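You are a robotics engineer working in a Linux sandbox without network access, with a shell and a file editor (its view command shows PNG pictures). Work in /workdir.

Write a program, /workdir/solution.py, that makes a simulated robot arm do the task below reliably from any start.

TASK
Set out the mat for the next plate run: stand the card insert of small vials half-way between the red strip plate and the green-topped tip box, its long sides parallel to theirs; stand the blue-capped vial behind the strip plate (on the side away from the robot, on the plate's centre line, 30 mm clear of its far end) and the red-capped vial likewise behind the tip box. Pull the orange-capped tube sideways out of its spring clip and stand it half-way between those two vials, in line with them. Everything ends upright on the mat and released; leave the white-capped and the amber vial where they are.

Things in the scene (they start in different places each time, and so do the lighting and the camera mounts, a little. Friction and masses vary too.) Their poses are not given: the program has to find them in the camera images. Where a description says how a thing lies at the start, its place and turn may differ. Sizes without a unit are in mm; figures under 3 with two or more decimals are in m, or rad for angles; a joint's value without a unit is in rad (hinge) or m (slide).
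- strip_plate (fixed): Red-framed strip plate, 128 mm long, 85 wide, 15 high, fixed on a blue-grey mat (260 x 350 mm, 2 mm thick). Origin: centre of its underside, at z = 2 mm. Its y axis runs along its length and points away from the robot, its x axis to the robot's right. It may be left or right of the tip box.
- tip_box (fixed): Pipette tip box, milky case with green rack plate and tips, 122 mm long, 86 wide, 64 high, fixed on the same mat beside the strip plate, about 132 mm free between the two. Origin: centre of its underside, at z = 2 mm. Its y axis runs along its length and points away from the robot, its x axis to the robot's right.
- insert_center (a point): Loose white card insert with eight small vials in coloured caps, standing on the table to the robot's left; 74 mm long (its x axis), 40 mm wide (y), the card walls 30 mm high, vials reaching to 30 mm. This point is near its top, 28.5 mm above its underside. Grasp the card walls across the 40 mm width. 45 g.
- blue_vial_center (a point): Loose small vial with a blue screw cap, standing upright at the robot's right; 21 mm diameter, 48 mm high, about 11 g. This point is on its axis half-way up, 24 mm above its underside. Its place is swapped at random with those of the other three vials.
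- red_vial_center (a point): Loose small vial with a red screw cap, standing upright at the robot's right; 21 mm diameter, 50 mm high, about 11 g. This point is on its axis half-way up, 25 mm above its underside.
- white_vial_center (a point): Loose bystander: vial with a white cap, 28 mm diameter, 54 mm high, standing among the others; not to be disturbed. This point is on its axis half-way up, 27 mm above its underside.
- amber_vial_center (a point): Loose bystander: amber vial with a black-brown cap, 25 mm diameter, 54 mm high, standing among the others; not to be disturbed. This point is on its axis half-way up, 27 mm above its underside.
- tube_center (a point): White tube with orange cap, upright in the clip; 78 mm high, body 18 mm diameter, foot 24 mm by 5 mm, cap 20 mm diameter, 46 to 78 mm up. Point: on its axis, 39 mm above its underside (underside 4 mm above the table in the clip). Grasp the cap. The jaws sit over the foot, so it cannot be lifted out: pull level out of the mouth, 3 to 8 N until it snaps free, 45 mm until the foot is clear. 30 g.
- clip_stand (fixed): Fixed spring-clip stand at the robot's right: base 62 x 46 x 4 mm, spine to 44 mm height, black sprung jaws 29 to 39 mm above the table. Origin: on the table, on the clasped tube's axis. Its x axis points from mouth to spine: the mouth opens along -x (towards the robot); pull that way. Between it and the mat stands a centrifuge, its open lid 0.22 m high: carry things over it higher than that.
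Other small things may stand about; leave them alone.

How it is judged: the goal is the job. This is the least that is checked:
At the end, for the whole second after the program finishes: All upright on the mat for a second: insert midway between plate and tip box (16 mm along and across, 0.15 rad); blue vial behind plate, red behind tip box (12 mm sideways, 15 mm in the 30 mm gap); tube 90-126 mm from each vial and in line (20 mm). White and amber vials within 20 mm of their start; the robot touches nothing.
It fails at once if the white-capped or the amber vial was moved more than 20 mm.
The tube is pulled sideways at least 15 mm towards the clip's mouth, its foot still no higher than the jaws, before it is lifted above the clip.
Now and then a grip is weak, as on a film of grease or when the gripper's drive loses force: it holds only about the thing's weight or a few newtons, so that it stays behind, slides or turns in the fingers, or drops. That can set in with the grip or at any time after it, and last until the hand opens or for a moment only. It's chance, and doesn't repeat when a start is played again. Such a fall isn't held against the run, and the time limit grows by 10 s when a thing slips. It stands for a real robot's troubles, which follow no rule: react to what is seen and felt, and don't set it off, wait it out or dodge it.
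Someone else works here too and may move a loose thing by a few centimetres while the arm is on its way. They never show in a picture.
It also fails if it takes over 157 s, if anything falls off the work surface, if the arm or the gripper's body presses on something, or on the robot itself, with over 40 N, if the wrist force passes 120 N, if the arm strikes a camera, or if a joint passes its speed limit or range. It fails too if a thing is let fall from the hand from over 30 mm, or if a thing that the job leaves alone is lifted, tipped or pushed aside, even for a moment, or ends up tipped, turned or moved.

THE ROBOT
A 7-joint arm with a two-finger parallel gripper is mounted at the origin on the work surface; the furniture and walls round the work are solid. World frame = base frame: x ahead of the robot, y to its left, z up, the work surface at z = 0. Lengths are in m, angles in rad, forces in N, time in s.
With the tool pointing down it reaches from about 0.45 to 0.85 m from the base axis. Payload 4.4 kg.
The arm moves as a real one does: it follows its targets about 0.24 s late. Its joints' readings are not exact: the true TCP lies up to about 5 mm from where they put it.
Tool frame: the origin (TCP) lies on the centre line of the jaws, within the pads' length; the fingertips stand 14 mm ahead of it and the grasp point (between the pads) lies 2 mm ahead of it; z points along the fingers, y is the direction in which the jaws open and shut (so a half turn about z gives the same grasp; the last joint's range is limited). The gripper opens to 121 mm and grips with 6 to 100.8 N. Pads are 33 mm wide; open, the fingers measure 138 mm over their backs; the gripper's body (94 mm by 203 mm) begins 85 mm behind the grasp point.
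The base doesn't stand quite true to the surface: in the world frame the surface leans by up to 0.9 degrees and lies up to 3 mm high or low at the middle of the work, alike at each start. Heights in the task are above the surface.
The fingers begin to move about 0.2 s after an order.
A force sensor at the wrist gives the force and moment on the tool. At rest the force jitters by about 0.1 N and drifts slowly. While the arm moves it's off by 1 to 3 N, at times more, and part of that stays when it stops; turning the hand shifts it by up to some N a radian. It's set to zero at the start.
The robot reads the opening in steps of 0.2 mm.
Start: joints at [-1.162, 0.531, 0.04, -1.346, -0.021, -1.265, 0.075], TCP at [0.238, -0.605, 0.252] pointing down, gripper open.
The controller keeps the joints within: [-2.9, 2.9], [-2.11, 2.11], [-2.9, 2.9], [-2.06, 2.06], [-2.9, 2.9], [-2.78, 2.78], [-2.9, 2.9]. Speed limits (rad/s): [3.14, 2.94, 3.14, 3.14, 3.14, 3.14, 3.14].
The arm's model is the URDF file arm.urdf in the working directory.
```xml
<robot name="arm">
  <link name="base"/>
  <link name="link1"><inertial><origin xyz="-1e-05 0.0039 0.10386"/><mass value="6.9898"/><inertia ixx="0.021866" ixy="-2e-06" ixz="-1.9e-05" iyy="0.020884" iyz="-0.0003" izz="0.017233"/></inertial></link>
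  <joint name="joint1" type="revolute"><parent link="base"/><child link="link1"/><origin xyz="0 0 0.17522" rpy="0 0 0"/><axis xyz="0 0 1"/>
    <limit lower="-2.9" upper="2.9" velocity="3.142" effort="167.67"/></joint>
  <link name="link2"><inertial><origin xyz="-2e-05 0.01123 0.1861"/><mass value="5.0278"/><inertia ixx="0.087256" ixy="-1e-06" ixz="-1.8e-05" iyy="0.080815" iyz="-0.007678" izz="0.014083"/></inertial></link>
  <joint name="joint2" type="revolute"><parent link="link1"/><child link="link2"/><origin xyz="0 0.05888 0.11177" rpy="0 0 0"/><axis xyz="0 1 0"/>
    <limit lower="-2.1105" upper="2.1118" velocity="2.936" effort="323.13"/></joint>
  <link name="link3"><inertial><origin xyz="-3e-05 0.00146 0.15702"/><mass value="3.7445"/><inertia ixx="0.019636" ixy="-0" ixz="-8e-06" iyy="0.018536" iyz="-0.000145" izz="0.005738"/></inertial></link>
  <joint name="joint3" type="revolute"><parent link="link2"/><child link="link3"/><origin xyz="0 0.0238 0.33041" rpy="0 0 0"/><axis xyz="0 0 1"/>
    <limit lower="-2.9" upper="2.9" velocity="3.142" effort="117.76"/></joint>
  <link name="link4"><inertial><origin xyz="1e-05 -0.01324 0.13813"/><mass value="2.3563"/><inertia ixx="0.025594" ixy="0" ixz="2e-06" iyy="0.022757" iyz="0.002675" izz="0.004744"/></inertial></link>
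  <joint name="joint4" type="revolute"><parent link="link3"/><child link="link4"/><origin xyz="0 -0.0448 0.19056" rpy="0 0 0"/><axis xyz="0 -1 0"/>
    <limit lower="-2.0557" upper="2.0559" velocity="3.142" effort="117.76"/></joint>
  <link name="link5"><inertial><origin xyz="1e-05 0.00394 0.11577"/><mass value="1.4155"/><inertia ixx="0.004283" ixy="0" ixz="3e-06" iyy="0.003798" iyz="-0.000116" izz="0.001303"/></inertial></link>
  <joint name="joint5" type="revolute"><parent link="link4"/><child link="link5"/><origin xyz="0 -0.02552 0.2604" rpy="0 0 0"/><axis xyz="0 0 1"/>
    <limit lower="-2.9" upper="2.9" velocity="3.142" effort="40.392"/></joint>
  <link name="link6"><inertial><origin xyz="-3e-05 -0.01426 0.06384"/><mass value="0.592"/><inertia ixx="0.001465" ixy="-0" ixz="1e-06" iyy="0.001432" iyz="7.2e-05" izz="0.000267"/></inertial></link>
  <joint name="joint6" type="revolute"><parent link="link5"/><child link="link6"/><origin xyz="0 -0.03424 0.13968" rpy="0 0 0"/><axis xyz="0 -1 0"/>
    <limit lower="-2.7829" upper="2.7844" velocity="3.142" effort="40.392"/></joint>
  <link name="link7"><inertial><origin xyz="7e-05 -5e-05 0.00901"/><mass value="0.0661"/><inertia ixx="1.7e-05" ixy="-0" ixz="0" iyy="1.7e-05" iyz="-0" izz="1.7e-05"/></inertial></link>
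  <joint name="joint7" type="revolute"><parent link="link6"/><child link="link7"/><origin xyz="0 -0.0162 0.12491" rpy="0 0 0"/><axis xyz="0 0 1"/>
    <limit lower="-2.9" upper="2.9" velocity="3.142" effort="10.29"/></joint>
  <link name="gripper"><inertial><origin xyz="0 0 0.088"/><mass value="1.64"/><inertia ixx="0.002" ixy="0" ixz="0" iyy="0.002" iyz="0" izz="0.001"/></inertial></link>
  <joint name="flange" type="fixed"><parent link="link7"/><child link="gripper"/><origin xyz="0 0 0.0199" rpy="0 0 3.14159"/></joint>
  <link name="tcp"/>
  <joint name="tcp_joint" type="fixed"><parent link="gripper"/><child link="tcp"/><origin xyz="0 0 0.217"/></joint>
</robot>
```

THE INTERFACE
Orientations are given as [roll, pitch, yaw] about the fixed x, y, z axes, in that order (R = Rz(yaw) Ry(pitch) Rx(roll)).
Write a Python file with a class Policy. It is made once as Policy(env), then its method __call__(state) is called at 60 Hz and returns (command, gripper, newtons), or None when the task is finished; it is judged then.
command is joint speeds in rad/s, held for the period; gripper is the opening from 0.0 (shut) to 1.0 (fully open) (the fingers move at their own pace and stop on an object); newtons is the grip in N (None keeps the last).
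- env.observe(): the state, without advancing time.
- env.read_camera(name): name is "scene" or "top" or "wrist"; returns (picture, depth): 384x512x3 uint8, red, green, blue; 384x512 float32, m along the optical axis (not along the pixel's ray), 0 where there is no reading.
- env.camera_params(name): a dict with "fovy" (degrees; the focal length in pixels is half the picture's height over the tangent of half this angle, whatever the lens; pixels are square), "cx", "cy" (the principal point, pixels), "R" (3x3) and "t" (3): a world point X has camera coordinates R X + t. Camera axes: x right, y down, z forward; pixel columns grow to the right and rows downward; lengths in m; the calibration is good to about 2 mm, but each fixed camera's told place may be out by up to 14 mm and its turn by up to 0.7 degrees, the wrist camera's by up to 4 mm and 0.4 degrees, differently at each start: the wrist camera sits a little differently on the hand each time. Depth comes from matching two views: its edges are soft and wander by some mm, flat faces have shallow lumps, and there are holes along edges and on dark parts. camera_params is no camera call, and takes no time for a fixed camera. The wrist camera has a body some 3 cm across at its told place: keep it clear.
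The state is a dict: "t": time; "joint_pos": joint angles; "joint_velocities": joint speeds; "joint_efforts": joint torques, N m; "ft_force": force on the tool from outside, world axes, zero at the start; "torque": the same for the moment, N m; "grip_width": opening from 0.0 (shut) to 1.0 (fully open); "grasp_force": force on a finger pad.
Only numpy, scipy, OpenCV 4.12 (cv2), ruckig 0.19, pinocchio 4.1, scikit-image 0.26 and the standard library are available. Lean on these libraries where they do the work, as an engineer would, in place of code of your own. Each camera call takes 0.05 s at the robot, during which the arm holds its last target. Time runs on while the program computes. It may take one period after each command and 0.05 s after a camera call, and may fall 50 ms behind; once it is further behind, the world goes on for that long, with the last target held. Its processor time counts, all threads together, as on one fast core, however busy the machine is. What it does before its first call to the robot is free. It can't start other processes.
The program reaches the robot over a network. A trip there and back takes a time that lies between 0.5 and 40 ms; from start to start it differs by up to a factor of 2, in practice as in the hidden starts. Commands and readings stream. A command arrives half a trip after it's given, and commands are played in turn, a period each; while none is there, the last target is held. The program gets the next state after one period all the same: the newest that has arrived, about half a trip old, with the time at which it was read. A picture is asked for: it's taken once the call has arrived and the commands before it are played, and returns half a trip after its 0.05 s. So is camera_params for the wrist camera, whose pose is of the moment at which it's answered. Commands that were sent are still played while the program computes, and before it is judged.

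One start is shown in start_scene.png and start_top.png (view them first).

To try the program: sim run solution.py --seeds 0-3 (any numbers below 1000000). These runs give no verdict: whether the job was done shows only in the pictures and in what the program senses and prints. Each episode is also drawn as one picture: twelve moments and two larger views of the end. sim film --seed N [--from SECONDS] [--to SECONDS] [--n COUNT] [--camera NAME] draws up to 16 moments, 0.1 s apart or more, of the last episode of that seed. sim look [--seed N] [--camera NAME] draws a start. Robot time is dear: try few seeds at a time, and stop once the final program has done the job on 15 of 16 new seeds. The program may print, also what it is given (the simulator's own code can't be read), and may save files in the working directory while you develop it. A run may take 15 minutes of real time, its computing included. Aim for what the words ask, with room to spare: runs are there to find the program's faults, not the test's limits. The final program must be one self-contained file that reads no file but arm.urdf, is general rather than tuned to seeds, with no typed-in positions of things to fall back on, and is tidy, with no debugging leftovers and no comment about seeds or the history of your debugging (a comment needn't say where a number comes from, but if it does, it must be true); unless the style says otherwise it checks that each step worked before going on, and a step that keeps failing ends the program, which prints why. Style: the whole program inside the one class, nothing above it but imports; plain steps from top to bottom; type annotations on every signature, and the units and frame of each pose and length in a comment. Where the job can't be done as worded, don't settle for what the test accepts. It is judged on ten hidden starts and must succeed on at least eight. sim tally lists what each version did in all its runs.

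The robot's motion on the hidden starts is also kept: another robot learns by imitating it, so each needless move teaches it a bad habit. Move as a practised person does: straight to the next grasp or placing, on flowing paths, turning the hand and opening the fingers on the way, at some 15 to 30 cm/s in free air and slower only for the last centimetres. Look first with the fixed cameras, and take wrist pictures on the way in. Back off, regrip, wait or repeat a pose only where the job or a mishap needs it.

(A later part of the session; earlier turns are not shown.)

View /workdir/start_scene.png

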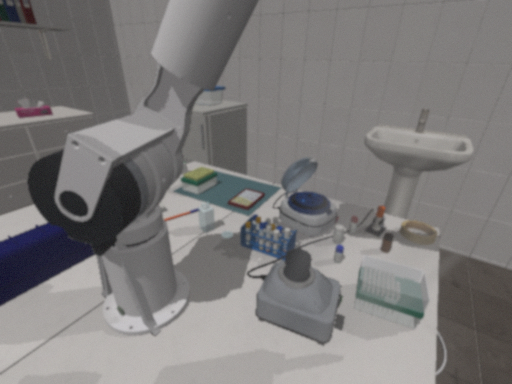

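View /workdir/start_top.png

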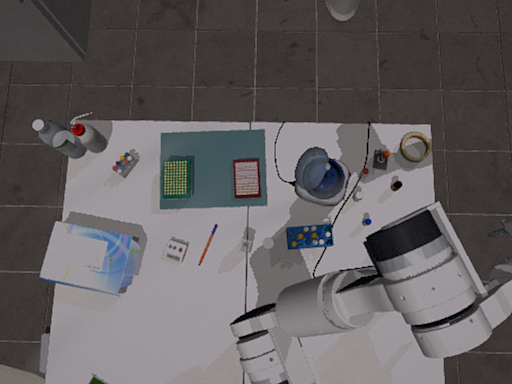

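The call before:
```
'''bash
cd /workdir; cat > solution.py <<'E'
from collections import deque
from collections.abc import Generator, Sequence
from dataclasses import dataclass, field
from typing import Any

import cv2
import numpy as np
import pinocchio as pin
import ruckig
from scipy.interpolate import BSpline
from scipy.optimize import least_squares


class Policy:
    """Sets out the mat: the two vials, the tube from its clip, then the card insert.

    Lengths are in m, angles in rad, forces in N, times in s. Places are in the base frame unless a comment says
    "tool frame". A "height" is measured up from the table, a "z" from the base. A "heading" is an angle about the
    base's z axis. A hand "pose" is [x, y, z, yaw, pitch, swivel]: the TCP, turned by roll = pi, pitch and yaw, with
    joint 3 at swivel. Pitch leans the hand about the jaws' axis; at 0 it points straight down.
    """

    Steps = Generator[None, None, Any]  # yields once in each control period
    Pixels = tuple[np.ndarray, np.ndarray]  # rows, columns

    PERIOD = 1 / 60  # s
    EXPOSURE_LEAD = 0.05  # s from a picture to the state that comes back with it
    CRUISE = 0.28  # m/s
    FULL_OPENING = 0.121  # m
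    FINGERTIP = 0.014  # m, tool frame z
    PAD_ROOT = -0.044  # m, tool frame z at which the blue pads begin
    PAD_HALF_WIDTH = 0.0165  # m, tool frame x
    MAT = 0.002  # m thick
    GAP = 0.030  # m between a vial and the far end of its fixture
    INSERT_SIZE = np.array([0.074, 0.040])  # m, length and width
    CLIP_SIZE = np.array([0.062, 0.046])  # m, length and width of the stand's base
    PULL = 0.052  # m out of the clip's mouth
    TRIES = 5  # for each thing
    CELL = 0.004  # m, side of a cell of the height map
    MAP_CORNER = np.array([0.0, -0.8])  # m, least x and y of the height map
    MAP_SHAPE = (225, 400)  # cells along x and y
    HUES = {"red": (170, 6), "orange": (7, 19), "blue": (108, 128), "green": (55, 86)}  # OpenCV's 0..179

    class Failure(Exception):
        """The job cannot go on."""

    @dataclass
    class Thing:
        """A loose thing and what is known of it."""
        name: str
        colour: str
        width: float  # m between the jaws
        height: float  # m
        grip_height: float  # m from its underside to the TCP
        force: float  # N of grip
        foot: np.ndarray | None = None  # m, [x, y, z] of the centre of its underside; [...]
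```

        return True

    def _carry(self, thing: Thing) -> Steps:
        """Pulls the tube out of its clip if it is in it, carries the thing over and lowers it onto the mat."""
        opening = self.hold.width + 0.016
        self.mat_z = []
        goal = self._choose(self._placings(), opening)
        self._set_off(goal, opening, hover=goal[2] + 0.04, pull=self._pull(thing), landing=0.018)
        marks = [0.34, 0.24, 0.15, 0.085, 0.035]  # m still to go at which a picture is taken
        while self._advance() or self._sinking():
            yield
            held = abs(self.width - self.hold.width) < 0.005
            if held and self._passed(marks):
                view = self._look("wrist")
                held = self._sight_held(view)
                self._sight_mat(view)
                self._retarget(self._choose(self._placings(), opening, self.goal))
            if not held or (self.travelled < self.lift_off and self._strain() > 45.0):
                self.hold, thing.foot = None, None
                yield from self._give_up(f"The {thing.name} has slipped from the fingers or is stuck.")
                yield from self._open(max(opening, self.width + 0.004))
                return False
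            if self.remaining < 0.03 and self._push() > 4.0:
                break
        return True

    def _release(self, thing: Thing) -> Steps:
        """Lets go. While the fingers get moving, the top camera looks at what is still to be fetched."""
        hold, self.opening = self.hold, self.hold.width + 0.016
        yield
        top = self._look("top")
        for other in self.things:
            if other is not thing and not other.placed:
                self._sight(top, other)
        yield from self._open(self.opening)
        tool = self._tool(self.state["joint_pos"])
        self.hold, thing.foot = None, tool.act(hold.foot)
        if hold.standing:
            thing.lean, thing.heading, thing.placed = 0.0, self.pose[3], True
            self.unchecked = thing
        else:
            axis = tool.rotation @ hold.up
            thing.heading = np.arctan2(axis[1], axis[0])
        self._stamp(self.heights, thing, thing.width if thing.lean else thing.height)

    def _inspect(self) -> Steps:
        """Lifts the hand clear above the insert, from where the wrist camera sees the whole mat."""
        x, y, heading = self._destination(self.insert)
        goal = self._poses(np.array([x, y, self.table_z + 0.15]), [heading], [0.0])[0]
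        if np.linalg.norm(goal[:2] - self.pose[:2]) < 0.02 and 0 <= self.pose[4] < 0.3:
            goal = np.r_[self.pose[:2], goal[2], self.pose[3:]]
        yield from self._move(goal)
        view = self._look("wrist")
        for thing in self.things:
            if self._sight(view, thing):
                self._check(view, thing)
            else:
                print(f"The {thing.name} is not to be seen in its place.")
                thing.foot, thing.placed = None, False
        return all(thing.placed for thing in self.things)

    def _check(self, view: View, thing: Thing) -> bool:
        """False, and the thing is to be done again, if the view shows it fallen or out of place."""
        self.unchecked = None
        if self._sight(view, thing):
            x, y, heading = self._destination(thing)
            off = np.hypot(x - thing.foot[0], y - thing.foot[1]) > (0.012 if thing is self.insert else 0.009)
            skew = thing is self.insert and abs(np.sin(thing.heading - heading)) > 0.12
            if thing.lean or off or skew:
                print(f"The {thing.name} does not stand in its place.")
                thing.placed = False
        return thing.placed

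    # ------------------------------------------------------------------ After a mishap

    def _give_up(self, reason: str) -> Steps:
        """Brakes along the route and says why."""
        print(reason)
        self.motion.control_interface = ruckig.ControlInterface.Velocity
        while self._advance():
            yield
        return False

    def _regrip(self, thing: Thing, opening: float) -> Steps:
        """Grips again in the same place."""
        self.opening = opening
        while self.width < opening - 0.002:
            yield
        return (yield from self._grip(thing))

    def _search(self, thing: Thing) -> Steps:
        """Finds a lost thing, and measures a fallen one from above once it has stopped rolling."""
        azimuth = np.arctan2(self.pose[1], self.pose[0])
        for turn in (None, 0.0, -0.6, 0.6):  # rad about the base, for look-outs that clear the top camera's view
            if turn is None:
                yield from self._wait(0.4 if thing.backdrop is not None else 0.0)
            else:
                way = np.clip(azimuth + turn, -1.0, 0.7)
                look_out = np.array([0.46 * np.cos(way), 0.46 * np.sin(way), 0.34])
                yield from self._move(self._poses(look_out, [way], [0.0])[0])
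            for camera in ("wrist", "top", "scene"):
                if not self._sight(self._look(camera), thing):
                    yield
                elif not thing.lean or (yield from self._examine(thing)):
                    return
        raise self.Failure(f"the {thing.name} is nowhere to be seen")

    def _examine(self, thing: Thing) -> Steps:
        """Hovers over a fallen thing until two wrist pictures agree on where it is."""
        for _ in range(6):
            centre = thing.foot + thing.height / 2 * self._axis(thing)
            way = np.arctan2(centre[1], centre[0])
            above = centre + [-0.045 * np.cos(way), -0.045 * np.sin(way), 0.13]
            if np.linalg.norm(above - self.pose[:3]) > 0.035 or self.pose[4]:
                goal = self._poses(above, [way], [0.0], reachable=False)[0]
                goal[2] = max(goal[2], self._least_z(goal[None], self._hand_points(self.width), 0.024)[0] + 0.03)
                while self._span(goal[None])[0] < 0.47:
                    goal[2] += 0.01
                goal[5] = self._swivel(self._span(goal[None]))[0]
                yield from self._move(goal)
            places = []
            for pause in (0.15, 0.5):
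                yield from self._wait(pause)
                if not self._sight(self._look("wrist"), thing):
                    thing.foot = None
                    return False
                places.append(thing.foot)
            if np.linalg.norm(places[1] - places[0]) < 0.002:
                return True
            yield from self._wait(1.0)
        raise self.Failure(f"the {thing.name} does not come to rest")

    # ------------------------------------------------------------------ Where the hand has to be

    def _destination(self, thing: Thing) -> np.ndarray:
        """[x, y, heading] on the mat, in m and rad."""
        middle = (self.plate.pose + self.box.pose) / 2
        if thing is self.insert:
            return middle
        if thing is self.tube:
            ends = [vial.foot[:2] if vial.placed else self._destination(vial)[:2] for vial in (self.blue, self.red)]
            return np.r_[np.mean(ends, axis=0), middle[2]]
        fixture = self.plate if thing is self.blue else self.box
        behind = fixture.size[0] / 2 + self.GAP + thing.width / 2
        return fixture.pose + behind * self._direction(fixture.pose[2])

    def _pull(self, thing: Thing) -> np.ndarray | None:
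        """The level move [x, y, 0], in m, that frees the tube from the clip; None if it is free."""
        if thing is not self.tube or thing.lean or np.linalg.norm(thing.foot[:2] - self.clip[:2]) > 0.04:
            return None
        mouth = -self._direction(self.clip[2])
        return (self.PULL - (thing.foot[:2] - self.clip[:2]) @ mouth[:2]) * mouth

    def _plan_grasp(self, thing: Thing) -> tuple[Any, float]:
        """A function that lists the hand poses for the grasp, and the opening for it in m."""
        ways = [(self._upright_grasps, thing.width)]
        if thing.lean:
            ways = [(self._raising_grasps, thing.width), (self._side_grasps, thing.width),
                    (self._end_grasps, thing.height)]
        for grasps, width in ways:
            poses = grasps(thing)
            for spare, needed in ((0.020, 0.008), (0.012, 0.004)):
                if len(poses) and self._room(poses, width + spare).max() >= needed:
                    return lambda: grasps(thing), width + spare
        if thing.lean:
            raise self.Failure(f"the {thing.name} lies where the hand cannot get at it")
        return lambda: self._upright_grasps(thing), thing.width + 0.016

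    def _upright_grasps(self, thing: Thing) -> np.ndarray:
        """The insert is taken across its width, the clipped tube with one finger behind it, to push it out."""
        yaws, pitches = np.radians(np.arange(-180, 180, 15)), [0.0]
        if thing is self.insert:
            yaws, pitches = thing.heading + np.pi * np.arange(-2, 3), [0.0, 0.2, 0.4, -0.2, -0.4]
        elif self._pull(thing) is not None:
            yaws = self.clip[2] + np.pi * np.arange(-1.5, 2)
        poses = self._poses(thing.foot + [0, 0, thing.grip_height], yaws, pitches)
        poses[:, 2] += self.PAD_HALF_WIDTH * np.abs(np.sin(poses[:, 4]))
        return poses

    def _raising_grasps(self, thing: Thing) -> np.ndarray:
        """Leaning over a fallen thing's cap, so that leaning the other way stands it up."""
        poses = [self._fallen_grasp(thing, thing.grip_height, turn, np.cos(turn) * (thing.lean - rest))
                 for turn in np.pi * np.arange(-2, 3) for rest in (0.8, 1.0)]
        return np.vstack([pose for pose in poses if not len(pose) or self._attainable(pose[0])] + [np.zeros((0, 6))])

    def _side_grasps(self, thing: Thing) -> np.ndarray:
        """Straight down across a fallen thing."""
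        return np.vstack([self._fallen_grasp(thing, share * thing.height, turn, 0.0)
                          for share in (0.5, 0.25, 0.75) for turn in np.pi * np.arange(-2, 3)])

    def _end_grasps(self, thing: Thing) -> np.ndarray:
        """Straight down onto the two ends of a fallen thing, with the pads to one side if it lies along a wall."""
        poses = np.vstack([self._fallen_grasp(thing, thing.height / 2, turn, 0.0)
                           for turn in np.pi * np.arange(-1.5, 2)])
        aside = np.r_[self._direction(thing.heading + np.pi / 2), 0, 0, 0]
        return np.vstack([poses + offset * aside for offset in (0.0, 0.012, -0.012)])

    def _fallen_grasp(self, thing: Thing, along: float, turn: float, pitch: float) -> np.ndarray:
        """The pose, if it is in reach, with the fingertips 2.5 mm above the ground, `along` m up the thing's axis."""
        point = thing.foot + along * self._axis(thing)
        point[2] += 0.0025 + self.FINGERTIP * np.cos(pitch) + self.PAD_HALF_WIDTH * abs(np.sin(pitch)) - thing.width / 2
        return self._poses(point, [thing.heading + turn], [pitch], required=False)

    def _placings(self) -> np.ndarray:
        """The hand poses that stand the held thing in its place, or else lay it down with room to stand it up."""
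        hold = self.hold
        floor = np.median(self.mat_z) if self.mat_z else self.table_z + self.MAT
        x, y, heading = self._destination(hold.thing if hold.standing else self.tube)
        if hold.standing:
            pitch = -np.arctan2(hold.up[0], -hold.up[2])
            pitch = pitch if abs(pitch) > 0.03 else 0.0
            yaws = heading + np.radians(np.arange(-180, 181, 180 if hold.thing is self.insert else 15))
            place, anchor = np.array([x, y, floor - 0.001]), hold.foot
        else:
            pitch = 0.0
            yaws = heading + np.arctan2(hold.up[1], hold.up[0]) + np.add.outer([0, -0.4, 0.4], [0, -2 * np.pi, 2 * np.pi])
            place, anchor = np.array([x, y, floor + hold.thing.width / 2]), hold.foot + hold.thing.height / 2 * hold.up
        return self._poses(place, np.ravel(yaws), [pitch], anchor)

    def _poses(self, point: np.ndarray, yaws: Sequence[float], pitches: Sequence[float],
               anchor: np.ndarray = np.zeros(3), required: bool = True, reachable: bool = True) -> np.ndarray:
        """The hand poses within reach that put `anchor` (m, tool frame) at `point` (m)."""
        poses = np.array([[*point, yaw, pitch, 0.0] for pitch in pitches for yaw in yaws])
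        poses[:, :3] -= self._rotations(poses) @ anchor
        span = self._span(poses)
        poses[:, 5] = self._swivel(span)
        usable = ((span > 0.40) | (not reachable)) & (span < 0.88)
        usable &= np.abs(poses[:, 3] - np.arctan2(point[1], point[0])) < 2.2
        if required and not usable.any():
            raise self.Failure(f"the place {point.round(3)} is out of reach")
        return poses[usable]

    def _choose(self, poses: np.ndarray, opening: float, current: np.ndarray | None = None) -> np.ndarray:
        """The pose with room round the hand that takes least turning; under way, keeps to `current` if it will do."""
        cost = np.interp(self._room(poses, opening), [0, 0.004, 0.008, 0.012, 0.016, 0.024], [12, 5, 2.2, 0.9, 0.3, 0])
        if current is not None:
            change = np.abs(poses[:, 3:5] - current[3:5]).sum(axis=1)
            leaning = abs(current[4]) > 0.45
            return poses[np.argmin(change if leaning else cost + 3 * change + 1.5 * (change > change.min()))]
        twist = poses[:, 3] - np.arctan2(poses[:, 1], poses[:, 0])
        cost += 0.6 * np.abs(poses[:, 3] - self.pose[3]) + 0.5 * twist ** 2 + 5 * np.abs(poses[:, 4] - 0.05)
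        if self.hold and not (self.plate.edges and self.box.edges):
            cost += 3 * np.clip(1.0 - poses[:, 3], 0, None)  # the camera leads, to see the mat on the way in
        for pose in poses[np.argsort(cost)]:
            if abs(pose[4]) < 0.45 or self._attainable(pose):
                return pose
        raise self.Failure("the arm cannot lean the hand as far as is needed")

    def _room(self, poses: np.ndarray, opening: float) -> np.ndarray:
        """For each pose, the free space round the hand in m, sideways; 0 if it would touch something."""
        hand, room = self._hand_points(opening), np.zeros(len(poses))
        for margin in (0.0, 0.004, 0.008, 0.012, 0.020):
            room[self._least_z(poses, hand, margin) < poses[:, 2] + 0.002] = margin + 0.004
        return room

    def _hand_points(self, opening: float, laden: bool = False) -> np.ndarray:
        """Points on the fingers, body, camera and wrist, and on the held thing if `laden`; m, tool frame."""
        def block(xs: Sequence[float], ys: Sequence[float], zs: Sequence[float]) -> np.ndarray:
            return np.stack(np.meshgrid(xs, ys, zs), axis=-1).reshape(-1, 3)

        fingers = opening / 2 + np.array([0.002, 0.009])
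        parts = [block(np.linspace(-1, 1, 5) * self.PAD_HALF_WIDTH, [*fingers, *-fingers], [self.FINGERTIP, -0.02]),
                 block(np.linspace(-0.065, 0.030, 7), np.linspace(-0.102, 0.102, 15), [-0.083]),
                 block([-0.035, 0.030], np.linspace(-0.102, 0.102, 9), [-0.15, -0.22]),
                 block([0.05, 0.07, 0.09], [-0.043, -0.023, -0.003], [-0.178]),
                 block([-0.065, 0.065], np.linspace(-0.1, 0.1, 7), [-0.29, -0.36])]
        if laden:
            half = self.INSERT_SIZE / 2 if self.hold.thing is self.insert else np.full(2, 0.012)
            slab = block(np.linspace(-half[0], half[0], 5), [-half[1], 0, half[1]], [0.0, 0.012])
            parts += [self.hold.foot + share * self.hold.thing.height * self.hold.up + slab for share in (0, 0.5, 1)]
        return np.vstack(parts)

    def _least_z(self, poses: np.ndarray, hand: np.ndarray, margin: float) -> np.ndarray:
        """For each pose, the lowest TCP z (m) at which `hand` clears all that stands within `margin` m of it."""
        size = 2 * round(margin / self.CELL) + 1
        heights = cv2.dilate(self.heights, cv2.getStructuringElement(cv2.MORPH_ELLIPSE, (size, size)))
        offsets = hand @ self._rotations(poses).transpose(0, 2, 1)
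        under = heights[self._cells(poses[:, None, :2] + offsets[..., :2])]
        return (np.where(under > 0.009, under, -0.01) - offsets[..., 2]).max(axis=1) + self.table_z

    def _span(self, poses: np.ndarray) -> np.ndarray:
        """For each pose, the distance from shoulder to wrist in m."""
        return np.linalg.norm(poses[:, :3] - 0.362 * self._rotations(poses)[:, :, 2] - [0, 0, 0.287], axis=1)

    @staticmethod
    def _swivel(span: np.ndarray) -> np.ndarray:
        """Joint 3, in rad. Swinging the elbow out keeps joint 4 off its limit when the wrist is near the shoulder."""
        return -np.clip((0.518 - span) / 0.1, 0, 1.2)

    def _attainable(self, goal: np.ndarray) -> bool:
        """Whether the arm gets to a leaning pose from above, inside its limits and without straightening its wrist."""
        above, joints = np.array([0, 0, 0.15, 0, 0, 0]), self.joints
        for pose in np.vstack([np.linspace(self.pose, goal + above, 16), np.linspace(goal + above, goal, 4)]):
            joints = self._solve(pose, joints)
            if joints[5] > -0.25 or (np.abs(joints) > self.model.upperPositionLimit - 0.03).any():
                return False
        return bool(np.linalg.norm(self._tool(joints).translation - goal[:3]) < 0.001)

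    @staticmethod
    def _rotations(poses: np.ndarray) -> np.ndarray:
        return np.array([pin.rpy.rpyToMatrix(np.pi, pose[4], pose[3]) for pose in poses])

    @staticmethod
    def _direction(heading: float) -> np.ndarray:
        return np.array([np.cos(heading), np.sin(heading), 0.0])

    def _axis(self, thing: Thing) -> np.ndarray:
        """Unit vector from the thing's underside to its top."""
        return np.sin(thing.lean) * self._direction(thing.heading) + [0, 0, np.cos(thing.lean)]

    # ------------------------------------------------------------------ Moving

    def _move(self, goal: np.ndarray) -> Steps:
        """Goes to a pose in free air."""
        self._set_off(goal, self.opening, hover=goal[2], landing=0.1)
        while self._advance():
            yield
        yield from self._wait(0.2)

    def _wait(self, seconds: float) -> Steps:
        for _ in range(round(seconds / self.PERIOD)):
            yield

    def _open(self, opening: float) -> Steps:
        """Orders an opening (m) and waits until the fingers are on their way."""
        self.opening, start = opening, self.width
        for _ in range(60):
            if self.width > min(start + 0.004, opening - 0.002):
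                return
            yield
        raise self.Failure("the fingers do not open")

    def _set_off(self, goal: np.ndarray, opening: float, hover: float, pull: np.ndarray | None = None,
                 landing: float = 0.04) -> None:
        """Lays and times a route: `pull` (m), straight up, an arch, and straight down from z = `hover` (m).

        It ends at the speed `landing` (m/s).
        """
        start, head = self.pose.copy(), [self.pose]
        if pull is not None:
            start[:3] += pull
            bend = np.linspace(0, np.pi / 2, 8)[:, None]
            corner = 0.008 * ((np.sin(bend) - 1) * pull / np.linalg.norm(pull) + (1 - np.cos(bend)) * [0, 0, 1])
            head += list(start + np.pad(corner, ((0, 0), (0, 3))))
        arch = self._arch(start, goal, opening, hover)
        corners = np.vstack([head, arch, goal])
        lengths = np.linalg.norm(np.diff(corners, axis=0) * [1, 1, 1, 0.15, 0.25, 0.15], axis=1)  # turns count too
        along = np.r_[0, np.cumsum(lengths)] + 1e-6 * np.arange(len(corners))
        self.stations = np.linspace(0, along[-1], int(along[-1] / 0.001) + 2)  # m along the route
        self.route = np.column_stack([np.interp(self.stations, along, axis) for axis in corners.T])
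        self.lift_off, self.descent = along[len(head)], lengths[-1]  # m of the straight parts at the two ends
        leaving = 0.08 + 3.5 * np.clip(self.stations - along[len(head) - 1], 0, None)
        arriving = landing + 3.2 * self.stations[::-1]
        speed = (self.CRUISE ** -4 + leaving ** -4 + arriving ** -4) ** -0.25  # m/s, a rounded minimum
        self.schedule = (np.cumsum(1 / speed) - 1 / speed[0]) * self.stations[1]  # s at each station
        self.goal, self.travelled, self.remaining, self.settling = goal, 0.0, along[-1], 0
        self.rest_force = np.array(self.state["ft_force"])
        self.motion, self.next_motion = ruckig.InputParameter(7), ruckig.OutputParameter(7)
        self.motion.synchronization = ruckig.Synchronization.No
        self.motion.max_velocity = [1.0, 0.12, 0.12, 0.12, 1.0, 0.6, 0.6]
        self.motion.max_acceleration = [5.0, 0.5, 0.5, 0.5, 3.0, 2.0, 2.0]
        self.motion.max_jerk = [60.0, 4.0, 4.0, 4.0, 20.0, 15.0, 15.0]

    def _arch(self, start: np.ndarray, goal: np.ndarray, opening: float, hover: float) -> np.ndarray:
        """Poses along the shortest arch from above `start` to above `goal` that clears the height map."""
        def between(share: np.ndarray) -> np.ndarray:
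            turn = np.clip(share / 0.85, 0, 1)
            turn = turn * turn * (3 - 2 * turn)
            return start + np.c_[share, share, share, turn, turn, turn] * (goal - start)

        shares, distance = np.linspace(0, 1, 41), np.linalg.norm(goal[:2] - start[:2])
        hand = self._hand_points(max(opening, self.width), laden=self.hold is not None)
        clear_from, clear_to = self._least_z(between(shares[[0, -1]]), hand, 0.012) + 0.015
        rises = clear_from > start[2] or self.hold is not None
        z_from = max(clear_from, start[2] + 0.02) if rises else start[2]
        z_to = max(clear_to, hover)
        needed = self._least_z(between(shares), hand, 0.024) + 0.04
        needed = np.minimum(needed, np.minimum(z_from + 8 * shares * distance, z_to + 8 * (1 - shares) * distance))

        basis = BSpline.design_matrix(np.linspace(0, 1, 81), [0, 0, 0, 0.5, 1, 1, 1], 2).toarray()
        share, bow = basis[:, 2] + basis[:, 3], min(0.07, 0.4 * distance)
        ups, downs = np.mgrid[0:0.36:0.015, 0:0.36:0.015].reshape(2, -1)
        arches = basis @ np.broadcast_arrays(z_from, z_from + bow * rises + ups, z_to + bow + downs, z_to)
        intrusion = np.clip(np.interp(share, shares, needed)[:, None] - arches, 0, None).max(axis=0)
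        length = np.hypot(np.diff(arches, axis=0), distance * np.diff(share)[:, None]).sum(axis=0)
        poses = between(share)
        poses[:, 2] = arches[:, np.argmin(length + 100 * intrusion)]
        poses[1:, 5] = np.minimum(poses[1:, 5], self._swivel(self._span(poses[1:])))
        return poses

    def _advance(self, cleared: bool = True) -> bool:
        """Orders one period of the route; False at its end. The last descent waits until it is `cleared` and true."""
        steering = self.motion.control_interface == ruckig.ControlInterface.Position
        if steering:
            correction = self.goal - self.route[-1]
            pending = self._misalignment(correction - self.motion.current_position[1:]) > 0.006
            waits = not cleared or (pending and self.remaining > self.descent - 0.02)
            stop = np.interp(self.stations[-1] - self.descent * waits, self.stations, self.schedule)
            self.motion.target_position = [max(stop, self.motion.current_position[0]), *correction]
        finished = self.planner.update(self.motion, self.next_motion) == ruckig.Result.Finished
        self.next_motion.pass_to_input(self.motion)
        clock, *correction = self.next_motion.new_position
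        self.travelled = np.interp(clock, self.schedule, self.stations)
        self.remaining = self.stations[-1] - self.travelled
        pose = np.array([np.interp(self.travelled, self.stations, axis) for axis in self.route.T]) + correction
        if np.abs(pose - self.pose).max() > 1e-9:
            self._order(pose)
            return True
        return not finished or (steering and self.remaining > 1e-4)

    def _retarget(self, goal: np.ndarray) -> bool:
        """Bends the route to a new end; False if the fingers are too far down for that."""
        if self._misalignment(goal - self.goal) > 0.009 and self.remaining < self.descent:
            return False
        self.goal = goal
        return True

    @staticmethod
    def _misalignment(difference: np.ndarray) -> float:
        """About how far, in m, a difference of two poses moves a finger sideways."""
        return float(np.hypot(*difference[:2]) + np.abs(difference[3:5]) @ [0.04, 0.1])

    def _passed(self, marks: list[float]) -> bool:
        """Strikes off the marks (m still to go) that the route has passed, and says whether there were any."""
        count = len(marks)
        marks[:] = [mark for mark in marks if mark < self.remaining]
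        return len(marks) < count

    def _sinking(self) -> bool:
        """Whether the lagging arm is still on its way down to the end of the route."""
        self.settling += 1
        return self.settling < 30 and self._tool(self.state["joint_pos"]).translation[2] > self.pose[2] + 0.003

    def _push(self) -> float:
        """N by which the upward force on the tool has just risen."""
        return float(self.pushes[-1] - np.median(self.pushes))

    def _strain(self) -> float:
        """N by which the force on the tool has changed since the route began."""
        return float(np.linalg.norm(self.state["ft_force"] - self.rest_force))

    def _order(self, pose: np.ndarray) -> None:
        joints = self._solve(pose, self.joints)
        speeds = (joints - self.joints) / self.PERIOD
        if np.abs(speeds).max() > 2.7 or (np.abs(joints) > self.model.upperPositionLimit - 0.01).any():
            raise self.Failure("the route runs into the arm's joint limits")
        self.speeds, self.joints, self.pose = speeds, joints, pose

    def _solve(self, pose: np.ndarray, guess: np.ndarray) -> np.ndarray:
        """Joint angles (rad) for a pose near that of `guess`."""
        joints, free = guess.copy(), [0, 1, 3, 4, 5, 6]
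        joints[2] = pose[5]
        rotation = pin.rpy.rpyToMatrix(np.pi, pose[4], pose[3])
        for _ in range(2):
            tool = self._tool(joints)
            error = np.r_[pose[:3] - tool.translation, pin.log3(rotation @ tool.rotation.T)]
            jacobian = pin.computeFrameJacobian(self.model, self.data, joints, self.tcp, pin.LOCAL_WORLD_ALIGNED)
            jacobian = jacobian[:, free]
            joints[free] += np.linalg.solve(jacobian.T @ jacobian + 1e-5 * np.eye(6), jacobian.T @ error)
        return joints

    def _tool(self, joints: Sequence[float]) -> pin.SE3:
        pin.framesForwardKinematics(self.model, self.data, np.asarray(joints))
        return self.data.oMf[self.tcp].copy()

    def _note(self, state: dict[str, Any]) -> None:
        self.state, self.width = state, state["grip_width"] * self.FULL_OPENING
        self.history.append(np.r_[state["t"], state["joint_pos"], self.width])
        self.pushes.append(state["ft_force"][2])

    # ------------------------------------------------------------------ Pictures and the height map

    def _look(self, camera: str) -> View:
        """Takes a picture, turns it into points and enters them in the height map."""
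        picture, depth = self.env.read_camera(camera)
        self._note(self.env.observe())
        times, *readings = np.array(self.history).T
        *joints, width = [np.interp(self.state["t"] - self.EXPOSURE_LEAD, times, reading) for reading in readings]
        tool, close = self._tool(joints), camera == "wrist"
        eye = tool * self.mount if close else self._told_place(camera)
        if camera == "top":
            eye.translation = eye.translation + np.r_[self.top_shift, 0]

        depth = np.where(depth > 0, depth, cv2.medianBlur(depth, 5))
        steep = cv2.morphologyEx(depth, cv2.MORPH_GRADIENT, np.ones((3, 3))) > 0.012 + 0.01 * depth
        if not close:
            depth = self._sharpen(depth)
        points = self._rays(camera, depth.shape) * depth[..., None]
        xyz = cv2.transform(points, eye.homogeneous[:3])
        local = cv2.transform(points, (tool.inverse() * eye).homogeneous[:3])

        x, y, z = cv2.split(local)
        x, y = np.abs(x), np.abs(y)
        robot = (x < 0.04) & (y < width / 2 + 0.025) & (z < 0.018)
        if close:
            robot = (robot & (y > width / 2 - 0.002)) | ((x < 0.04) & (y < 0.11) & (z < -0.07))
        else:
            robot |= (xyz[..., 2] > 0.28) | ((x < 0.11) & (y < 0.13) & (z < -0.06))
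        if self.hold:
            robot |= (x < 0.06) & (y < width / 2 + 0.01) & (z < np.linalg.norm(self.hold.foot) + 0.02)
        seen = (depth > 0) & ~self._grow(robot & (depth > 0), 3)

        table = self._fit_table(xyz[::5, ::5][seen[::5, ::5]])
        height = cv2.transform(xyz, np.array([[-table[0], -table[1], 1, -table[2]]]))
        view = self.View(close, cv2.cvtColor(picture, cv2.COLOR_RGB2HSV), xyz, local, height, seen, steep, table, tool)
        if close:
            self.table_z = float(table @ [*tool.translation[:2], 1])
        if camera != "scene":
            self._chart(view)
        return view

    def _told_place(self, camera: str) -> pin.SE3:
        return pin.SE3(np.array(self.cameras[camera]["R"]), np.array(self.cameras[camera]["t"])).inverse()

    def _rays(self, camera: str, shape: tuple[int, int]) -> np.ndarray:
        if camera not in self.rays:
            lens, (rows, columns) = self.cameras[camera], np.indices(shape)
            focal = shape[0] / 2 / np.tan(np.radians(lens["fovy"]) / 2)
            rays = [(columns - lens["cx"]) / focal, (rows - lens["cy"]) / focal, np.ones(shape)]
            self.rays[camera] = np.dstack(rays).astype(np.float32)
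        return self.rays[camera]

    @staticmethod
    def _sharpen(depth: np.ndarray) -> np.ndarray:
        """Moves the pixels of a soft depth edge to its nearer or its farther side."""
        window = np.ones((5, 5))
        near, far = cv2.erode(np.where(depth > 0, depth, np.inf), window), cv2.dilate(depth, window)
        return np.where((far - near > 0.025) & (depth > 0), np.where(2 * depth < near + far, near, far), depth)

    def _fit_table(self, points: np.ndarray) -> np.ndarray:
        """[a, b, c] of the plane z = a x + b y + c (m) through those of the points that lie on the table."""
        points = points[np.abs(points[:, 2]) < 0.04]
        if len(points) < 100:
            return np.array([0.0, 0.0, self.table_z])
        terms, plane = np.c_[points[:, :2], np.ones(len(points))], np.array([0, 0, np.median(points[:, 2])])
        for tolerance in (0.012, 0.006, 0.004, 0.003):
            on = np.abs(points[:, 2] - terms @ plane) < tolerance
            plane = np.linalg.lstsq(terms[on], points[on, 2], rcond=None)[0]
        return plane

    def _calibrate_on_fingers(self, view: View) -> None:
        """Shifts the wrist camera's told place so that it sees the open fingers where they are."""
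        x, y, z = cv2.split(view.local)
        finger = (np.abs(x) < 0.03) & (np.abs(np.abs(y) - self.width / 2) < 0.018) & (np.abs(z + 0.03) < 0.03)
        pad = finger & (np.abs(view.hsv[..., 0].astype(int) - 102) < 9) & (view.hsv[..., 1] > 50)
        side = finger & ~view.steep & ~self._grow(pad, 1)
        inner = pad & ~self._grow(~pad, 1)
        faces = [y[inner & (y * sign > 0)] for sign in (-1, 1)]
        if min(side.sum(), *map(len, faces)) < 20:
            raise self.Failure("the wrist camera does not see the fingers")
        error = [np.median(x[side]) - self.PAD_HALF_WIDTH, (np.median(faces[0]) + np.median(faces[1])) / 2,
                 np.percentile(z[self._grow(inner, 1) & (y > 0)], 3) - self.PAD_ROOT]
        self.mount.translation = self.mount.translation - np.clip(error, -0.006, 0.006)

    def _cells(self, xy: np.ndarray) -> Pixels:
        cells = np.clip(((xy - self.MAP_CORNER) / self.CELL).astype(int), 0, np.array(self.MAP_SHAPE) - 1)
        return cells[..., 0], cells[..., 1]

    def _chart(self, view: View) -> None:
        use = view.seen & (view.height > -0.02)
        if view.close:
            use &= ~view.steep
            use[1::2], use[:, 1::2] = False, False
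        fresh = np.full(self.MAP_SHAPE, -1, np.float32)
        np.maximum.at(fresh, self._cells(view.xyz[use][:, :2]), view.height[use])
        self.heights = np.where(fresh > -1, fresh, self.heights)

    def _stamp(self, heights: np.ndarray, thing: Thing, height: float, margin: float = 0.0) -> None:
        """Sets a height map to `height` (m) over the thing's footprint and `margin` m round it."""
        length = self.INSERT_SIZE[0] if thing is self.insert else thing.height if thing.lean else thing.width
        centre = (thing.foot + thing.height / 2 * self._axis(thing))[:2]
        size = (np.array([thing.width, length]) + 2 * margin) / self.CELL
        cell = (centre - self.MAP_CORNER) / self.CELL - 0.5
        corners = cv2.boxPoints((tuple(cell[::-1]), tuple(size), -np.degrees(thing.heading)))
        cv2.fillConvexPoly(heights, np.round(corners).astype(np.int32), height)

    # ------------------------------------------------------------------ Finding things

    def _find_fixture(self, view: View, fixture: Fixture) -> None:
        """Takes the patch of the fixture's colour that best matches its size."""
        mask = self._coloured(view, fixture.colour) & (np.abs(view.height - fixture.height) < 0.02)
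        least = 0.03  # m of misfit
        for blob in self._blobs(self._grow(mask, 1), 100):
            pose, size = self._rectangle(view.xyz[blob][mask[blob], :2])
            misfit = np.abs(size - fixture.size).sum()
            if misfit < least and abs(pose[2]) < np.pi / 4:
                least, fixture.pose = misfit, pose
        if fixture.pose is None:
            raise self.Failure(f"the {fixture.name} is nowhere to be seen")

    def _sight_mat(self, view: View) -> None:
        """Refines the fixtures from whatever part of their outlines shows, and measures the mat's z."""
        hidden = self._grow(np.pad(~view.seen[1:-1, 1:-1], 1, constant_values=True), 2)
        for fixture, other in ((self.plate, self.box), (self.box, self.plate)):
            distance = self._distance(view, fixture.pose[:2])
            raised = view.seen & (view.height > fixture.level) & (distance < 0.11)
            blobs = [blob for blob in self._blobs(raised, 500) if distance[blob].min() < 0.04]
            if not blobs or len(fixture.edges) > 7:
                continue
            top = np.zeros(raised.shape, np.uint8)
            top[max(blobs, key=lambda blob: len(blob[0]))] = 1
            columns, rows = max(cv2.findContours(top, cv2.RETR_EXTERNAL, cv2.CHAIN_APPROX_NONE)[0], key=len)[:, 0].T
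            edge = view.xyz[rows, columns][~hidden[rows, columns], :2]
            if len(edge) < 60:
                continue
            pose, fit = self._fit_rectangle(np.vstack(fixture.edges + [edge]), fixture.size, fixture.pose, "soft_l1")
            if fit < 0.5:
                continue
            if not other.edges:
                self.top_shift += pose[:2] - fixture.pose[:2]
                other.pose[:2] += pose[:2] - fixture.pose[:2]
            fixture.edges.append(edge)
            fixture.pose = pose
        place = self._destination(self.hold.thing if self.hold.standing else self.tube)[:2]
        mat = view.seen & (self._distance(view, place) < 0.04) & (np.abs(view.height) < 0.004)
        if mat.sum() > 100:
            self.mat_z = self.mat_z[-2:] + [np.median(view.height[mat]) + view.table @ [*place, 1]]

    def _sight_held(self, view: View) -> bool:
        """Whether the thing is still between the fingers; allows for its having slid down in them."""
        hold = self.hold
        if not hold.standing or hold.up[2] > -0.99:
            return True
        x, y, z = cv2.split(view.local)
        between = (np.abs(x) < 0.04) & (np.abs(y) < hold.width / 2 - 0.004) & (np.abs(z + 0.015) < 0.045)
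        tops = z[between & ~view.steep]
        if len(tops) < 15:
            return False
        slide = np.percentile(tops, 10) + hold.thing.height - hold.foot[2]
        if slide > 0.005:
            hold.foot[2] += slide
        return True

    def _sight(self, view: View, thing: Thing) -> bool:
        """Updates what is known of a thing from a view; False if it does not show."""
        before = thing.foot
        if not (self._find_insert(view) if thing is self.insert else self._find_cap(view, thing)):
            return False
        if thing is self.tube and thing.backdrop is None:
            self._sight_clip(view)
        if before is not None and np.linalg.norm(before - thing.foot) > 0.012:
            self._stamp(self.heights, self.Thing(**{**vars(thing), "foot": before}), 0.0, 0.004)
            self._chart(view)
        return True

    def _candidates(self, view: View, thing: Thing, reach: float) -> np.ndarray:
        """Pixels within `reach` m of where the thing was; once it has been handled, only those above its backdrop."""
        mask = view.seen & (view.height > 0.008) & (view.height < 0.2)
        if thing.foot is not None:
            mask &= self._distance(view, thing.foot[:2]) < reach
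        elif thing.backdrop is None:
            mask &= (view.xyz[..., 1] > 0) == (thing is self.insert)  # the insert starts on the left, the rest right
        if thing.backdrop is not None:
            backdrop = cv2.dilate(thing.backdrop, np.ones((3, 3) if view.close else (5, 5)))
            mask[mask] = view.height[mask] > backdrop[self._cells(view.xyz[mask][:, :2])] + 0.003
        return mask

    def _find_cap(self, view: View, thing: Thing) -> bool:
        """Finds a vial or the tube by its cap: a small patch of its colour with free space round it."""
        candidates = self._candidates(view, thing, 0.12)
        mask = candidates & self._coloured(view, thing.colour)
        if self.insert.foot is not None:
            offset = (view.xyz[mask] - self.insert.foot) @ pin.rpy.rpyToMatrix(0, 0, self.insert.heading)
            mask[mask] = (np.abs(offset[:, :2]) > self.INSERT_SIZE / 2 + 0.01).any(axis=1)
        hidden = self._grow(~view.seen, 1)
        for blob in sorted(self._blobs(mask, 30 if view.close else 6), key=lambda blob: -len(blob[0])):
            heights, xy = view.height[blob], view.xyz[blob][:, :2]
            top = np.percentile(heights, 85)
            face = heights > top - (0.002 if view.close else 0.008)
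            centre, radius = cv2.minEnclosingCircle(xy[face])
            if not 0.003 < radius < 0.021 or hidden[blob].mean() > 0.25:
                continue
            centre = np.array(centre) if view.close else xy[face].mean(axis=0).astype(float)
            distance = self._distance(view, centre)
            ring = view.height[view.seen & (distance > 0.022) & (distance < 0.04)]
            if len(ring) < 20:
                continue
            ground = np.percentile(ring, 25)
            if thing.backdrop is None and (ground > 0.008 or np.mean(ring < thing.height - 0.035) < 0.55):
                continue
            level = view.table @ [*centre, 1] if view.close else self.table_z
            if abs(top - ground - thing.height) < (0.009 if view.close else 0.015) and radius < 0.017:
                underside = np.median(heights[face]) - thing.height if view.close else max(ground, 0.0)
                thing.foot, thing.lean = np.r_[centre, level + underside], 0.0
                return True
            if thing.backdrop is not None and self._find_fallen(view, thing, candidates, blob, ground, level):
                return True
        return False

    def _find_fallen(self, view: View, thing: Thing, candidates: np.ndarray, cap: Pixels, ground: float,
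                     level: float) -> bool:
        """Fits the ridge of a lying cylinder that starts at `cap`; it lies `ground` m above a table at z = `level`."""
        centre = np.median(view.xyz[cap][:, :2], axis=0)
        near = candidates & (self._distance(view, centre) < thing.height) & (view.height < ground + 0.045)
        near &= view.height > ground + (0.7 if view.close else 0.45) * thing.width
        xy, heights = view.xyz[near][:, :2] - centre, view.height[near]

        def ridge(heading: float) -> np.ndarray:
            along, across = (xy @ pin.rpy.rpyToMatrix(0, 0, heading)[:2, :2]).T
            return (along < 0.018) & (np.abs(across) < thing.width / 2)

        heading = max(np.radians(np.arange(-180, 180, 10)), key=lambda heading: ridge(heading).sum())
        for _ in range(2):
            on = ridge(heading)
            if on.sum() < 15:
                return False
            way = np.linalg.eigh(np.cov(xy[on].T))[1][:, 1]
            way *= np.sign(way @ self._direction(heading)[:2])
            heading = np.arctan2(way[1], way[0])
        middle = xy[on].mean(axis=0)
        along = (xy[on] - middle) @ way
        first, last = np.percentile(along, [0.5, 99.5])
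        if not 0.65 < (last - first) / thing.height < 1.3:
            return False
        slope, crest = np.polyfit(along, heights[on], 1)
        slope = slope if view.close and abs(slope) > 0.15 else 0.0
        axis_height = crest - 0.42 * thing.width if slope else ground + thing.width / 2
        thing.heading, thing.lean = heading, np.pi / 2 - np.arctan(slope)
        midpoint = np.r_[centre + middle + way * (first + last) / 2, level + axis_height]
        thing.foot = midpoint - thing.height / 2 * self._axis(thing)
        return True

    def _find_insert(self, view: View) -> bool:
        """Finds the insert as a block of its size with red and blue caps; one end may be hidden by the hand."""
        insert, hidden = self.insert, self._grow(~view.seen, 1)
        mask = self._candidates(view, insert, 0.14) & (view.height > 0.022)
        caps = self._coloured(view, "red") | self._coloured(view, "blue")
        for blob in self._blobs(self._grow(mask, 1), 100):
            solid = mask[blob] & ~(view.steep[blob] & view.close)
            if solid.sum() < 50 or caps[blob].mean() < 0.04:
                continue
            heights, xy = view.height[blob][solid], view.xyz[blob][solid, :2]
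            top = np.percentile(heights, 95)
            if insert.backdrop is None and abs(top - insert.height) > 0.015:
                continue
            body = heights > top - insert.height + (0.022 if view.close else 0.035)
            pose, size = self._rectangle(xy[body])
            short = self.INSERT_SIZE[0] - size[0]
            cut = view.close and hidden[blob].any() and 0.003 < short < 0.026
            if cut:
                way = self._direction(pose[2])
                pose += way * short / 2 * np.sign((np.median(view.xyz[blob][hidden[blob] & mask[blob], :2], axis=0)
                                                   - pose[:2]) @ way[:2]) if (hidden[blob] & mask[blob]).any() else 0
            if (np.abs(size - self.INSERT_SIZE) * [not cut, 1]).max() < (0.005 if view.close else 0.014):
                level = view.table @ [*pose[:2], 1] if view.close else self.table_z
                ring = view.height[view.seen & (np.abs(self._distance(view, pose[:2]) - 0.04) < 0.012)]
                ring = ring[np.abs(ring - (top - insert.height)) < 0.007]
                ground = np.median(ring) if len(ring) > 30 else top - insert.height
                insert.foot, insert.heading = np.r_[pose[:2], level + ground], pose[2]
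                return True
        return False

    def _sight_clip(self, view: View) -> None:
        """Centres the clip on the tube, and takes its heading from the edges of its base if the view is close."""
        foot = self.tube.foot
        self.clip = np.r_[foot[:2], 0.0 if self.clip is None else self.clip[2]]
        if not view.close:
            return
        rise = cv2.blur(view.xyz[..., 2], (3, 3)) - foot[2]  # m above the top of the base
        base = rise > -0.002
        edge = base & self._grow(~base, 1) & ~self._grow(~view.seen | (rise > 0.004), 2)
        edge &= self._distance(view, foot[:2]) < 0.045
        if edge.sum() > 40:
            fits = [self._fit_rectangle(view.xyz[edge][:, :2], self.CLIP_SIZE, np.r_[foot[:2], heading], "cauchy")
                    for heading in (-0.3, 0.3)]
            pose, fit = max(fits, key=lambda result: result[1])
            if fit > 0.6:
                self.clip[2], self.clip_measured = pose[2], True

    def _coloured(self, view: View, colour: str) -> np.ndarray:
        low, high = self.HUES[colour]
        hue, saturation, value = cv2.split(view.hsv)
        hues = (hue >= low) & (hue <= high) if low < high else (hue >= low) | (hue <= high)
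        return view.seen & hues & (saturation > 120) & (value > 35)

    @staticmethod
    def _distance(view: View, xy: np.ndarray) -> np.ndarray:
        """Each pixel's level distance from a place, in m."""
        return cv2.magnitude(view.xyz[..., 0] - float(xy[0]), view.xyz[..., 1] - float(xy[1]))

    @staticmethod
    def _grow(mask: np.ndarray, pixels: int) -> np.ndarray:
        return cv2.dilate(mask.astype(np.uint8), np.ones((2 * pixels + 1,) * 2, np.uint8)) > 0

    @staticmethod
    def _blobs(mask: np.ndarray, least: int) -> list[Pixels]:
        """The connected patches of at least `least` pixels."""
        _, labels, stats, _ = cv2.connectedComponentsWithStats(mask.astype(np.uint8))
        blobs = []
        for label, (left, top, wide, high, area) in enumerate(stats):
            if label and area >= least:
                rows, columns = np.nonzero(labels[top:top + high, left:left + wide] == label)
                blobs.append((rows + top, columns + left))
        return blobs

    @staticmethod
    def _rectangle(xy: np.ndarray) -> tuple[np.ndarray, np.ndarray]:
        """[x, y, heading] and [length, width] of the smallest rectangle round the points, in m and rad."""
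        centre, size, degrees = cv2.minAreaRect(np.ascontiguousarray(xy, np.float32))
        heading = np.radians(degrees) + (np.pi / 2 if size[0] < size[1] else 0)
        return np.r_[centre, (heading + np.pi / 2) % np.pi - np.pi / 2], np.sort(size)[::-1]

    @staticmethod
    def _fit_rectangle(edge: np.ndarray, size: np.ndarray, guess: np.ndarray, loss: str) -> tuple[np.ndarray, float]:
        """[x, y, heading] (m, rad) of a rectangle of known size through edge points, and the share that lie on it."""
        edge = edge[::len(edge) // 400 + 1]

        def misfit(fit: np.ndarray) -> np.ndarray:  # fit[3] is how far the soft edges have swollen, in m
            outside = np.abs((edge - fit[:2]) @ pin.rpy.rpyToMatrix(0, 0, fit[2])[:2, :2]) - size / 2
            return np.r_[outside.max(axis=1) - fit[3], (fit[:3] - guess) * [0.1, 0.1, 0.02], 3 * fit[3]]

        result = least_squares(misfit, np.r_[guess, 0], loss=loss, f_scale=0.0015, x_scale=[1, 1, 20, 1], xtol=1e-4,
                               max_nfev=20)
        return result.x[:3], float(np.mean(np.abs(result.fun) < 0.002))
E
cat > devtail.py <<'E'


import pickle, time, os
Base = Policy
class Policy(Base):
    DROP=None
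    def __init__(s, env):
        super().__init__(env); s.log=[]; s.views=[]; s.dropped=0; s.dropt=-9
    def P(s,*a):
        with np.printoptions(precision=4,suppress=True,linewidth=200): print(f"{s.state['t']:.2f}",*a)
    def __call__(s, st):
        t0=time.process_time()
        try: r=super().__call__(st)
        except Exception:
            import traceback; print(traceback.format_exc()); r=None
        s.log.append((st,s.pose.copy(),s.opening,time.process_time()-t0,getattr(s,'remaining',0),s.hold.thing.name if s.hold else None))
        if r is not None and s.DROP:
            if s.hold and not s.dropped and s.DROP(s): s.dropped=1; s.dropt=st['t']; s.P('FORCED DROP',s.hold.thing.name,s.pose)
            if st['t']-s.dropt<.15: r=(r[0],(s.hold.width+.003)/.121 if s.hold else r[1],r[2])
        if r is None:
            try:
                for t in s.things:
                    if t.foot is not None: d=s._destination(t); s.P('END',t.name,t.placed,(t.foot[:2]-d[:2])*1000,round(t.heading-d[2],3) if t is s.insert else '',t.tries)
            except Exception: pass
            s._look('top')
            k=f"{int(s.cameras['top']['t'][0]*1e5)%1000}"; pickle.dump((s.log,s.heights,s.mount.homogeneous,s.cameras,{t.name:t.backdrop for t in s.things}),open(f'runs/r{k}.pkl','wb')); print('saved',k)
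            for f in os.listdir('runs'):
                if f.startswith(f'v{k}_'): os.remove('runs/'+f)
            for j in range(0,len(s.views),40): pickle.dump(s.views[j:j+40],open(f'runs/v{k}_{j//40}.pkl','wb'))
            gf=[(round(l[0]['t'],2),round(l[0]['grasp_force'],1),round(l[0]['grip_width']*121,1)) for a,l in zip(s.log,s.log[1:]) if l[5] and a[5] and (abs(l[0]['grasp_force']-a[0]['grasp_force'])>3 or abs(l[0]['grip_width']-a[0]['grip_width'])>.003) and l[2]==0]
            print('grip events',gf[:8],'maxF',max((round(float(np.linalg.norm(l[0]['ft_force'])),1),round(l[0]['t'],1)) for l in s.log))
        return r
    def _look(s,c):
        env=s.env
        class E:
            def read_camera(e,n): e.r=env.read_camera(n); return e.r
            def observe(e): return env.observe()
        s.env=e=E()
        try: v=super()._look(c)
        finally: s.env=env
        s.views.append((s.state['t'],c,e.r,np.array(s.history),s.width,(s.hold.thing.name,s.hold.width,s.hold.foot.copy(),s.hold.up,s.hold.standing) if s.hold else None,s.top_shift.copy()))
        return v
    def _sight(s,v,th,*a,**k):
        old=th.foot; r=super()._sight(v,th,*a,**k)
        if VERB or (r and old is not None and np.linalg.norm(old-th.foot)>.02) or (th.backdrop is not None and not th.placed): s.P('sight',len(s.views)-1,s.views[-1][1],th.name,r,th.foot,f'hd {th.heading:.3f} lean {th.lean:.2f}',s.clip if th is s.tube else '')
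        return r
    def _sight_held(s,v):
        f=s.hold.foot.copy(); r=super()._sight_held(v)
        if not r or (f!=s.hold.foot).any(): s.P('held',r,f,s.hold.foot)
        return r
    def _give_up(s,why):
        s.P('give up at',s.pose,round(s.remaining,3)); return (yield from super()._give_up(why))
    def _set_off(s,goal,opening,*a,**k):
        super()._set_off(goal,opening,*a,**k)
        if GO or s.dropped: s.P('go',goal,f'len {s.remaining:.2f} top {s.route[:,2].max():.3f} op {opening:.3f} room {s._room(goal[None],opening)[0]}')
VERB=0; GO=1
E
python3 - <<'E'
from ed import edit
s=open('rp.py').read()
s=s[:s.index('def load')]+'''def load(k):
    import glob
    log,H,mount,cams,back=pickle.load(open(f'runs/r{k}.pkl','rb')); views=sum([pickle.load(open(f,'rb')) for f in sorted(glob.glob(f'runs/v{k}_*'))],[])
    p=solution.Policy(Env()); p.cameras=cams; p.mount=pin.SE3(mount); p.back=back
    def view(i):
        t,c,r,hist,w,held,p.top_shift=views[i]; p.env.r=r; p.history=deque(hist[:-1],maxlen=30); p.env.st=dict(t=t,joint_pos=hist[-1,1:8],ft_force=np.zeros(3),grip_width=w/.121)
        p.hold=p.Hold({x.name:x for x in p.things}[held[0]],*held[1:]) if held else None
        return p._look(c)
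    return p,view,log,views,H
'''+s[s.index('def show'):]
open('rp.py','w').write(s)
E
rm runs/*; ./r.sh 5-6
```

```text
seed 5: ran (3.75 s)
  peaks (forces smoothed over 0.04 s; joint_speed as a share of its limit): {'wrist_N': 0.09, 'joint_speed': 0.01}
  printed:
    0.11 go [ 0.4844 -0.3567  0.0216 -1.0472  0.     -0.    ] len 0.49 top 0.252 op 0.041 room 0.024
    0.32 give up at [ 0.2379 -0.6045  0.2518 -1.1958  0.      0.0397] 0.488
    The red vial is not where it was.
    0.59 go [ 0.4856 -0.3579  0.0232 -1.0472  0.     -0.    ] len 0.48 top 0.252 op 0.041 room 0.024
    0.80 give up at [ 0.2379 -0.6045  0.2518 -1.1958  0.      0.0313] 0.485
    The red vial is not where it was.
    1.07 go [ 0.4836 -0.3561  0.0233 -1.0472  0.     -0.    ] len 0.47 top 0.252 op 0.041 room 0.024
    1.28 give up at [ 0.238  -0.6045  0.2518 -1.1958  0.      0.0229] 0.47
    The red vial is not where it was.
    1.56 go [ 0.4846 -0.3565  0.0233 -1.0472  0.     -0.    ] len 0.47 top 0.252 op 0.041 room 0.024
    1.77 give up at [ 0.238  -0.6044  0.2517 -1.1958  0.      0.0145] 0.469
    The red vial is not where it was.
    2.04 go [ 0.4844 -0.3565  0.0231 -1.0472  0.     -0.    ] len 0.47 top 0.252 op 0.041 room 0.024
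    2.25 give up at [ 0.238  -0.6044  0.2517 -1.1958  0.      0.0061] 0.467
    The red vial is not where it was.
    Stopped: the red vial is not in place after 5 tries.
    2.40 END insert False [ 66.3582 221.3175] -0.403 0
    2.40 END tube False [ -25.1858 -511.7038]  0
    saved 536
    grip events [] maxF (0.7, 1.9)
seed 6: ran (3.74 s)
  peaks (forces smoothed over 0.04 s; joint_speed as a share of its limit): {'wrist_N': 0.1, 'joint_speed': 0.01}
  printed:
    0.11 go [ 0.4755 -0.3922  0.0247 -1.0472  0.     -0.    ] len 0.44 top 0.252 op 0.041 room 0.024
    0.32 give up at [ 0.2379 -0.6045  0.2518 -1.1959  0.      0.0397] 0.444
    The blue vial is not where it was.
    0.59 go [ 0.4756 -0.3923  0.0218 -1.0472  0.     -0.    ] len 0.44 top 0.252 op 0.041 room 0.024
    0.80 give up at [ 0.2379 -0.6045  0.2518 -1.1959  0.      0.0313] 0.444
    The blue vial is not where it was.
    1.07 go [ 0.4744 -0.3908  0.0217 -1.0472  0.     -0.    ] len 0.44 top 0.252 op 0.041 room 0.024
    1.28 give up at [ 0.238  -0.6045  0.2518 -1.1959  0.      0.0229] 0.443
    The blue vial is not where it was.
    1.55 go [ 0.4748 -0.3913  0.0219 -1.0472  0.     -0.    ] len 0.44 top 0.252 op 0.041 room 0.024
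    1.76 give up at [ 0.238  -0.6045  0.2517 -1.1959  0.      0.0145] 0.441
    The blue vial is not where it was.
    2.03 go [ 0.4745 -0.3909  0.0218 -1.0472  0.     -0.    ] len 0.44 top 0.252 op 0.041 room 0.024
    2.24 give up at [ 0.238  -0.6044  0.2517 -1.1959  0.      0.0061] 0.44
    The blue vial is not where it was.
    Stopped: the blue vial is not in place after 5 tries.
    2.39 END insert False [ 84.0447 207.7077] -0.159 0
    2.39 END red vial False [ -97.0853 -399.5671]  0
    2.39 END tube False [  -0.8808 -485.8114]  0
    saved 535
    grip events [] maxF (0.8, 1.6)
seed 5 drawn, picture: /workdir/pics/film_19_5.png
seed 6 drawn, picture: /workdir/pics/film_19_6.png
2 run
```

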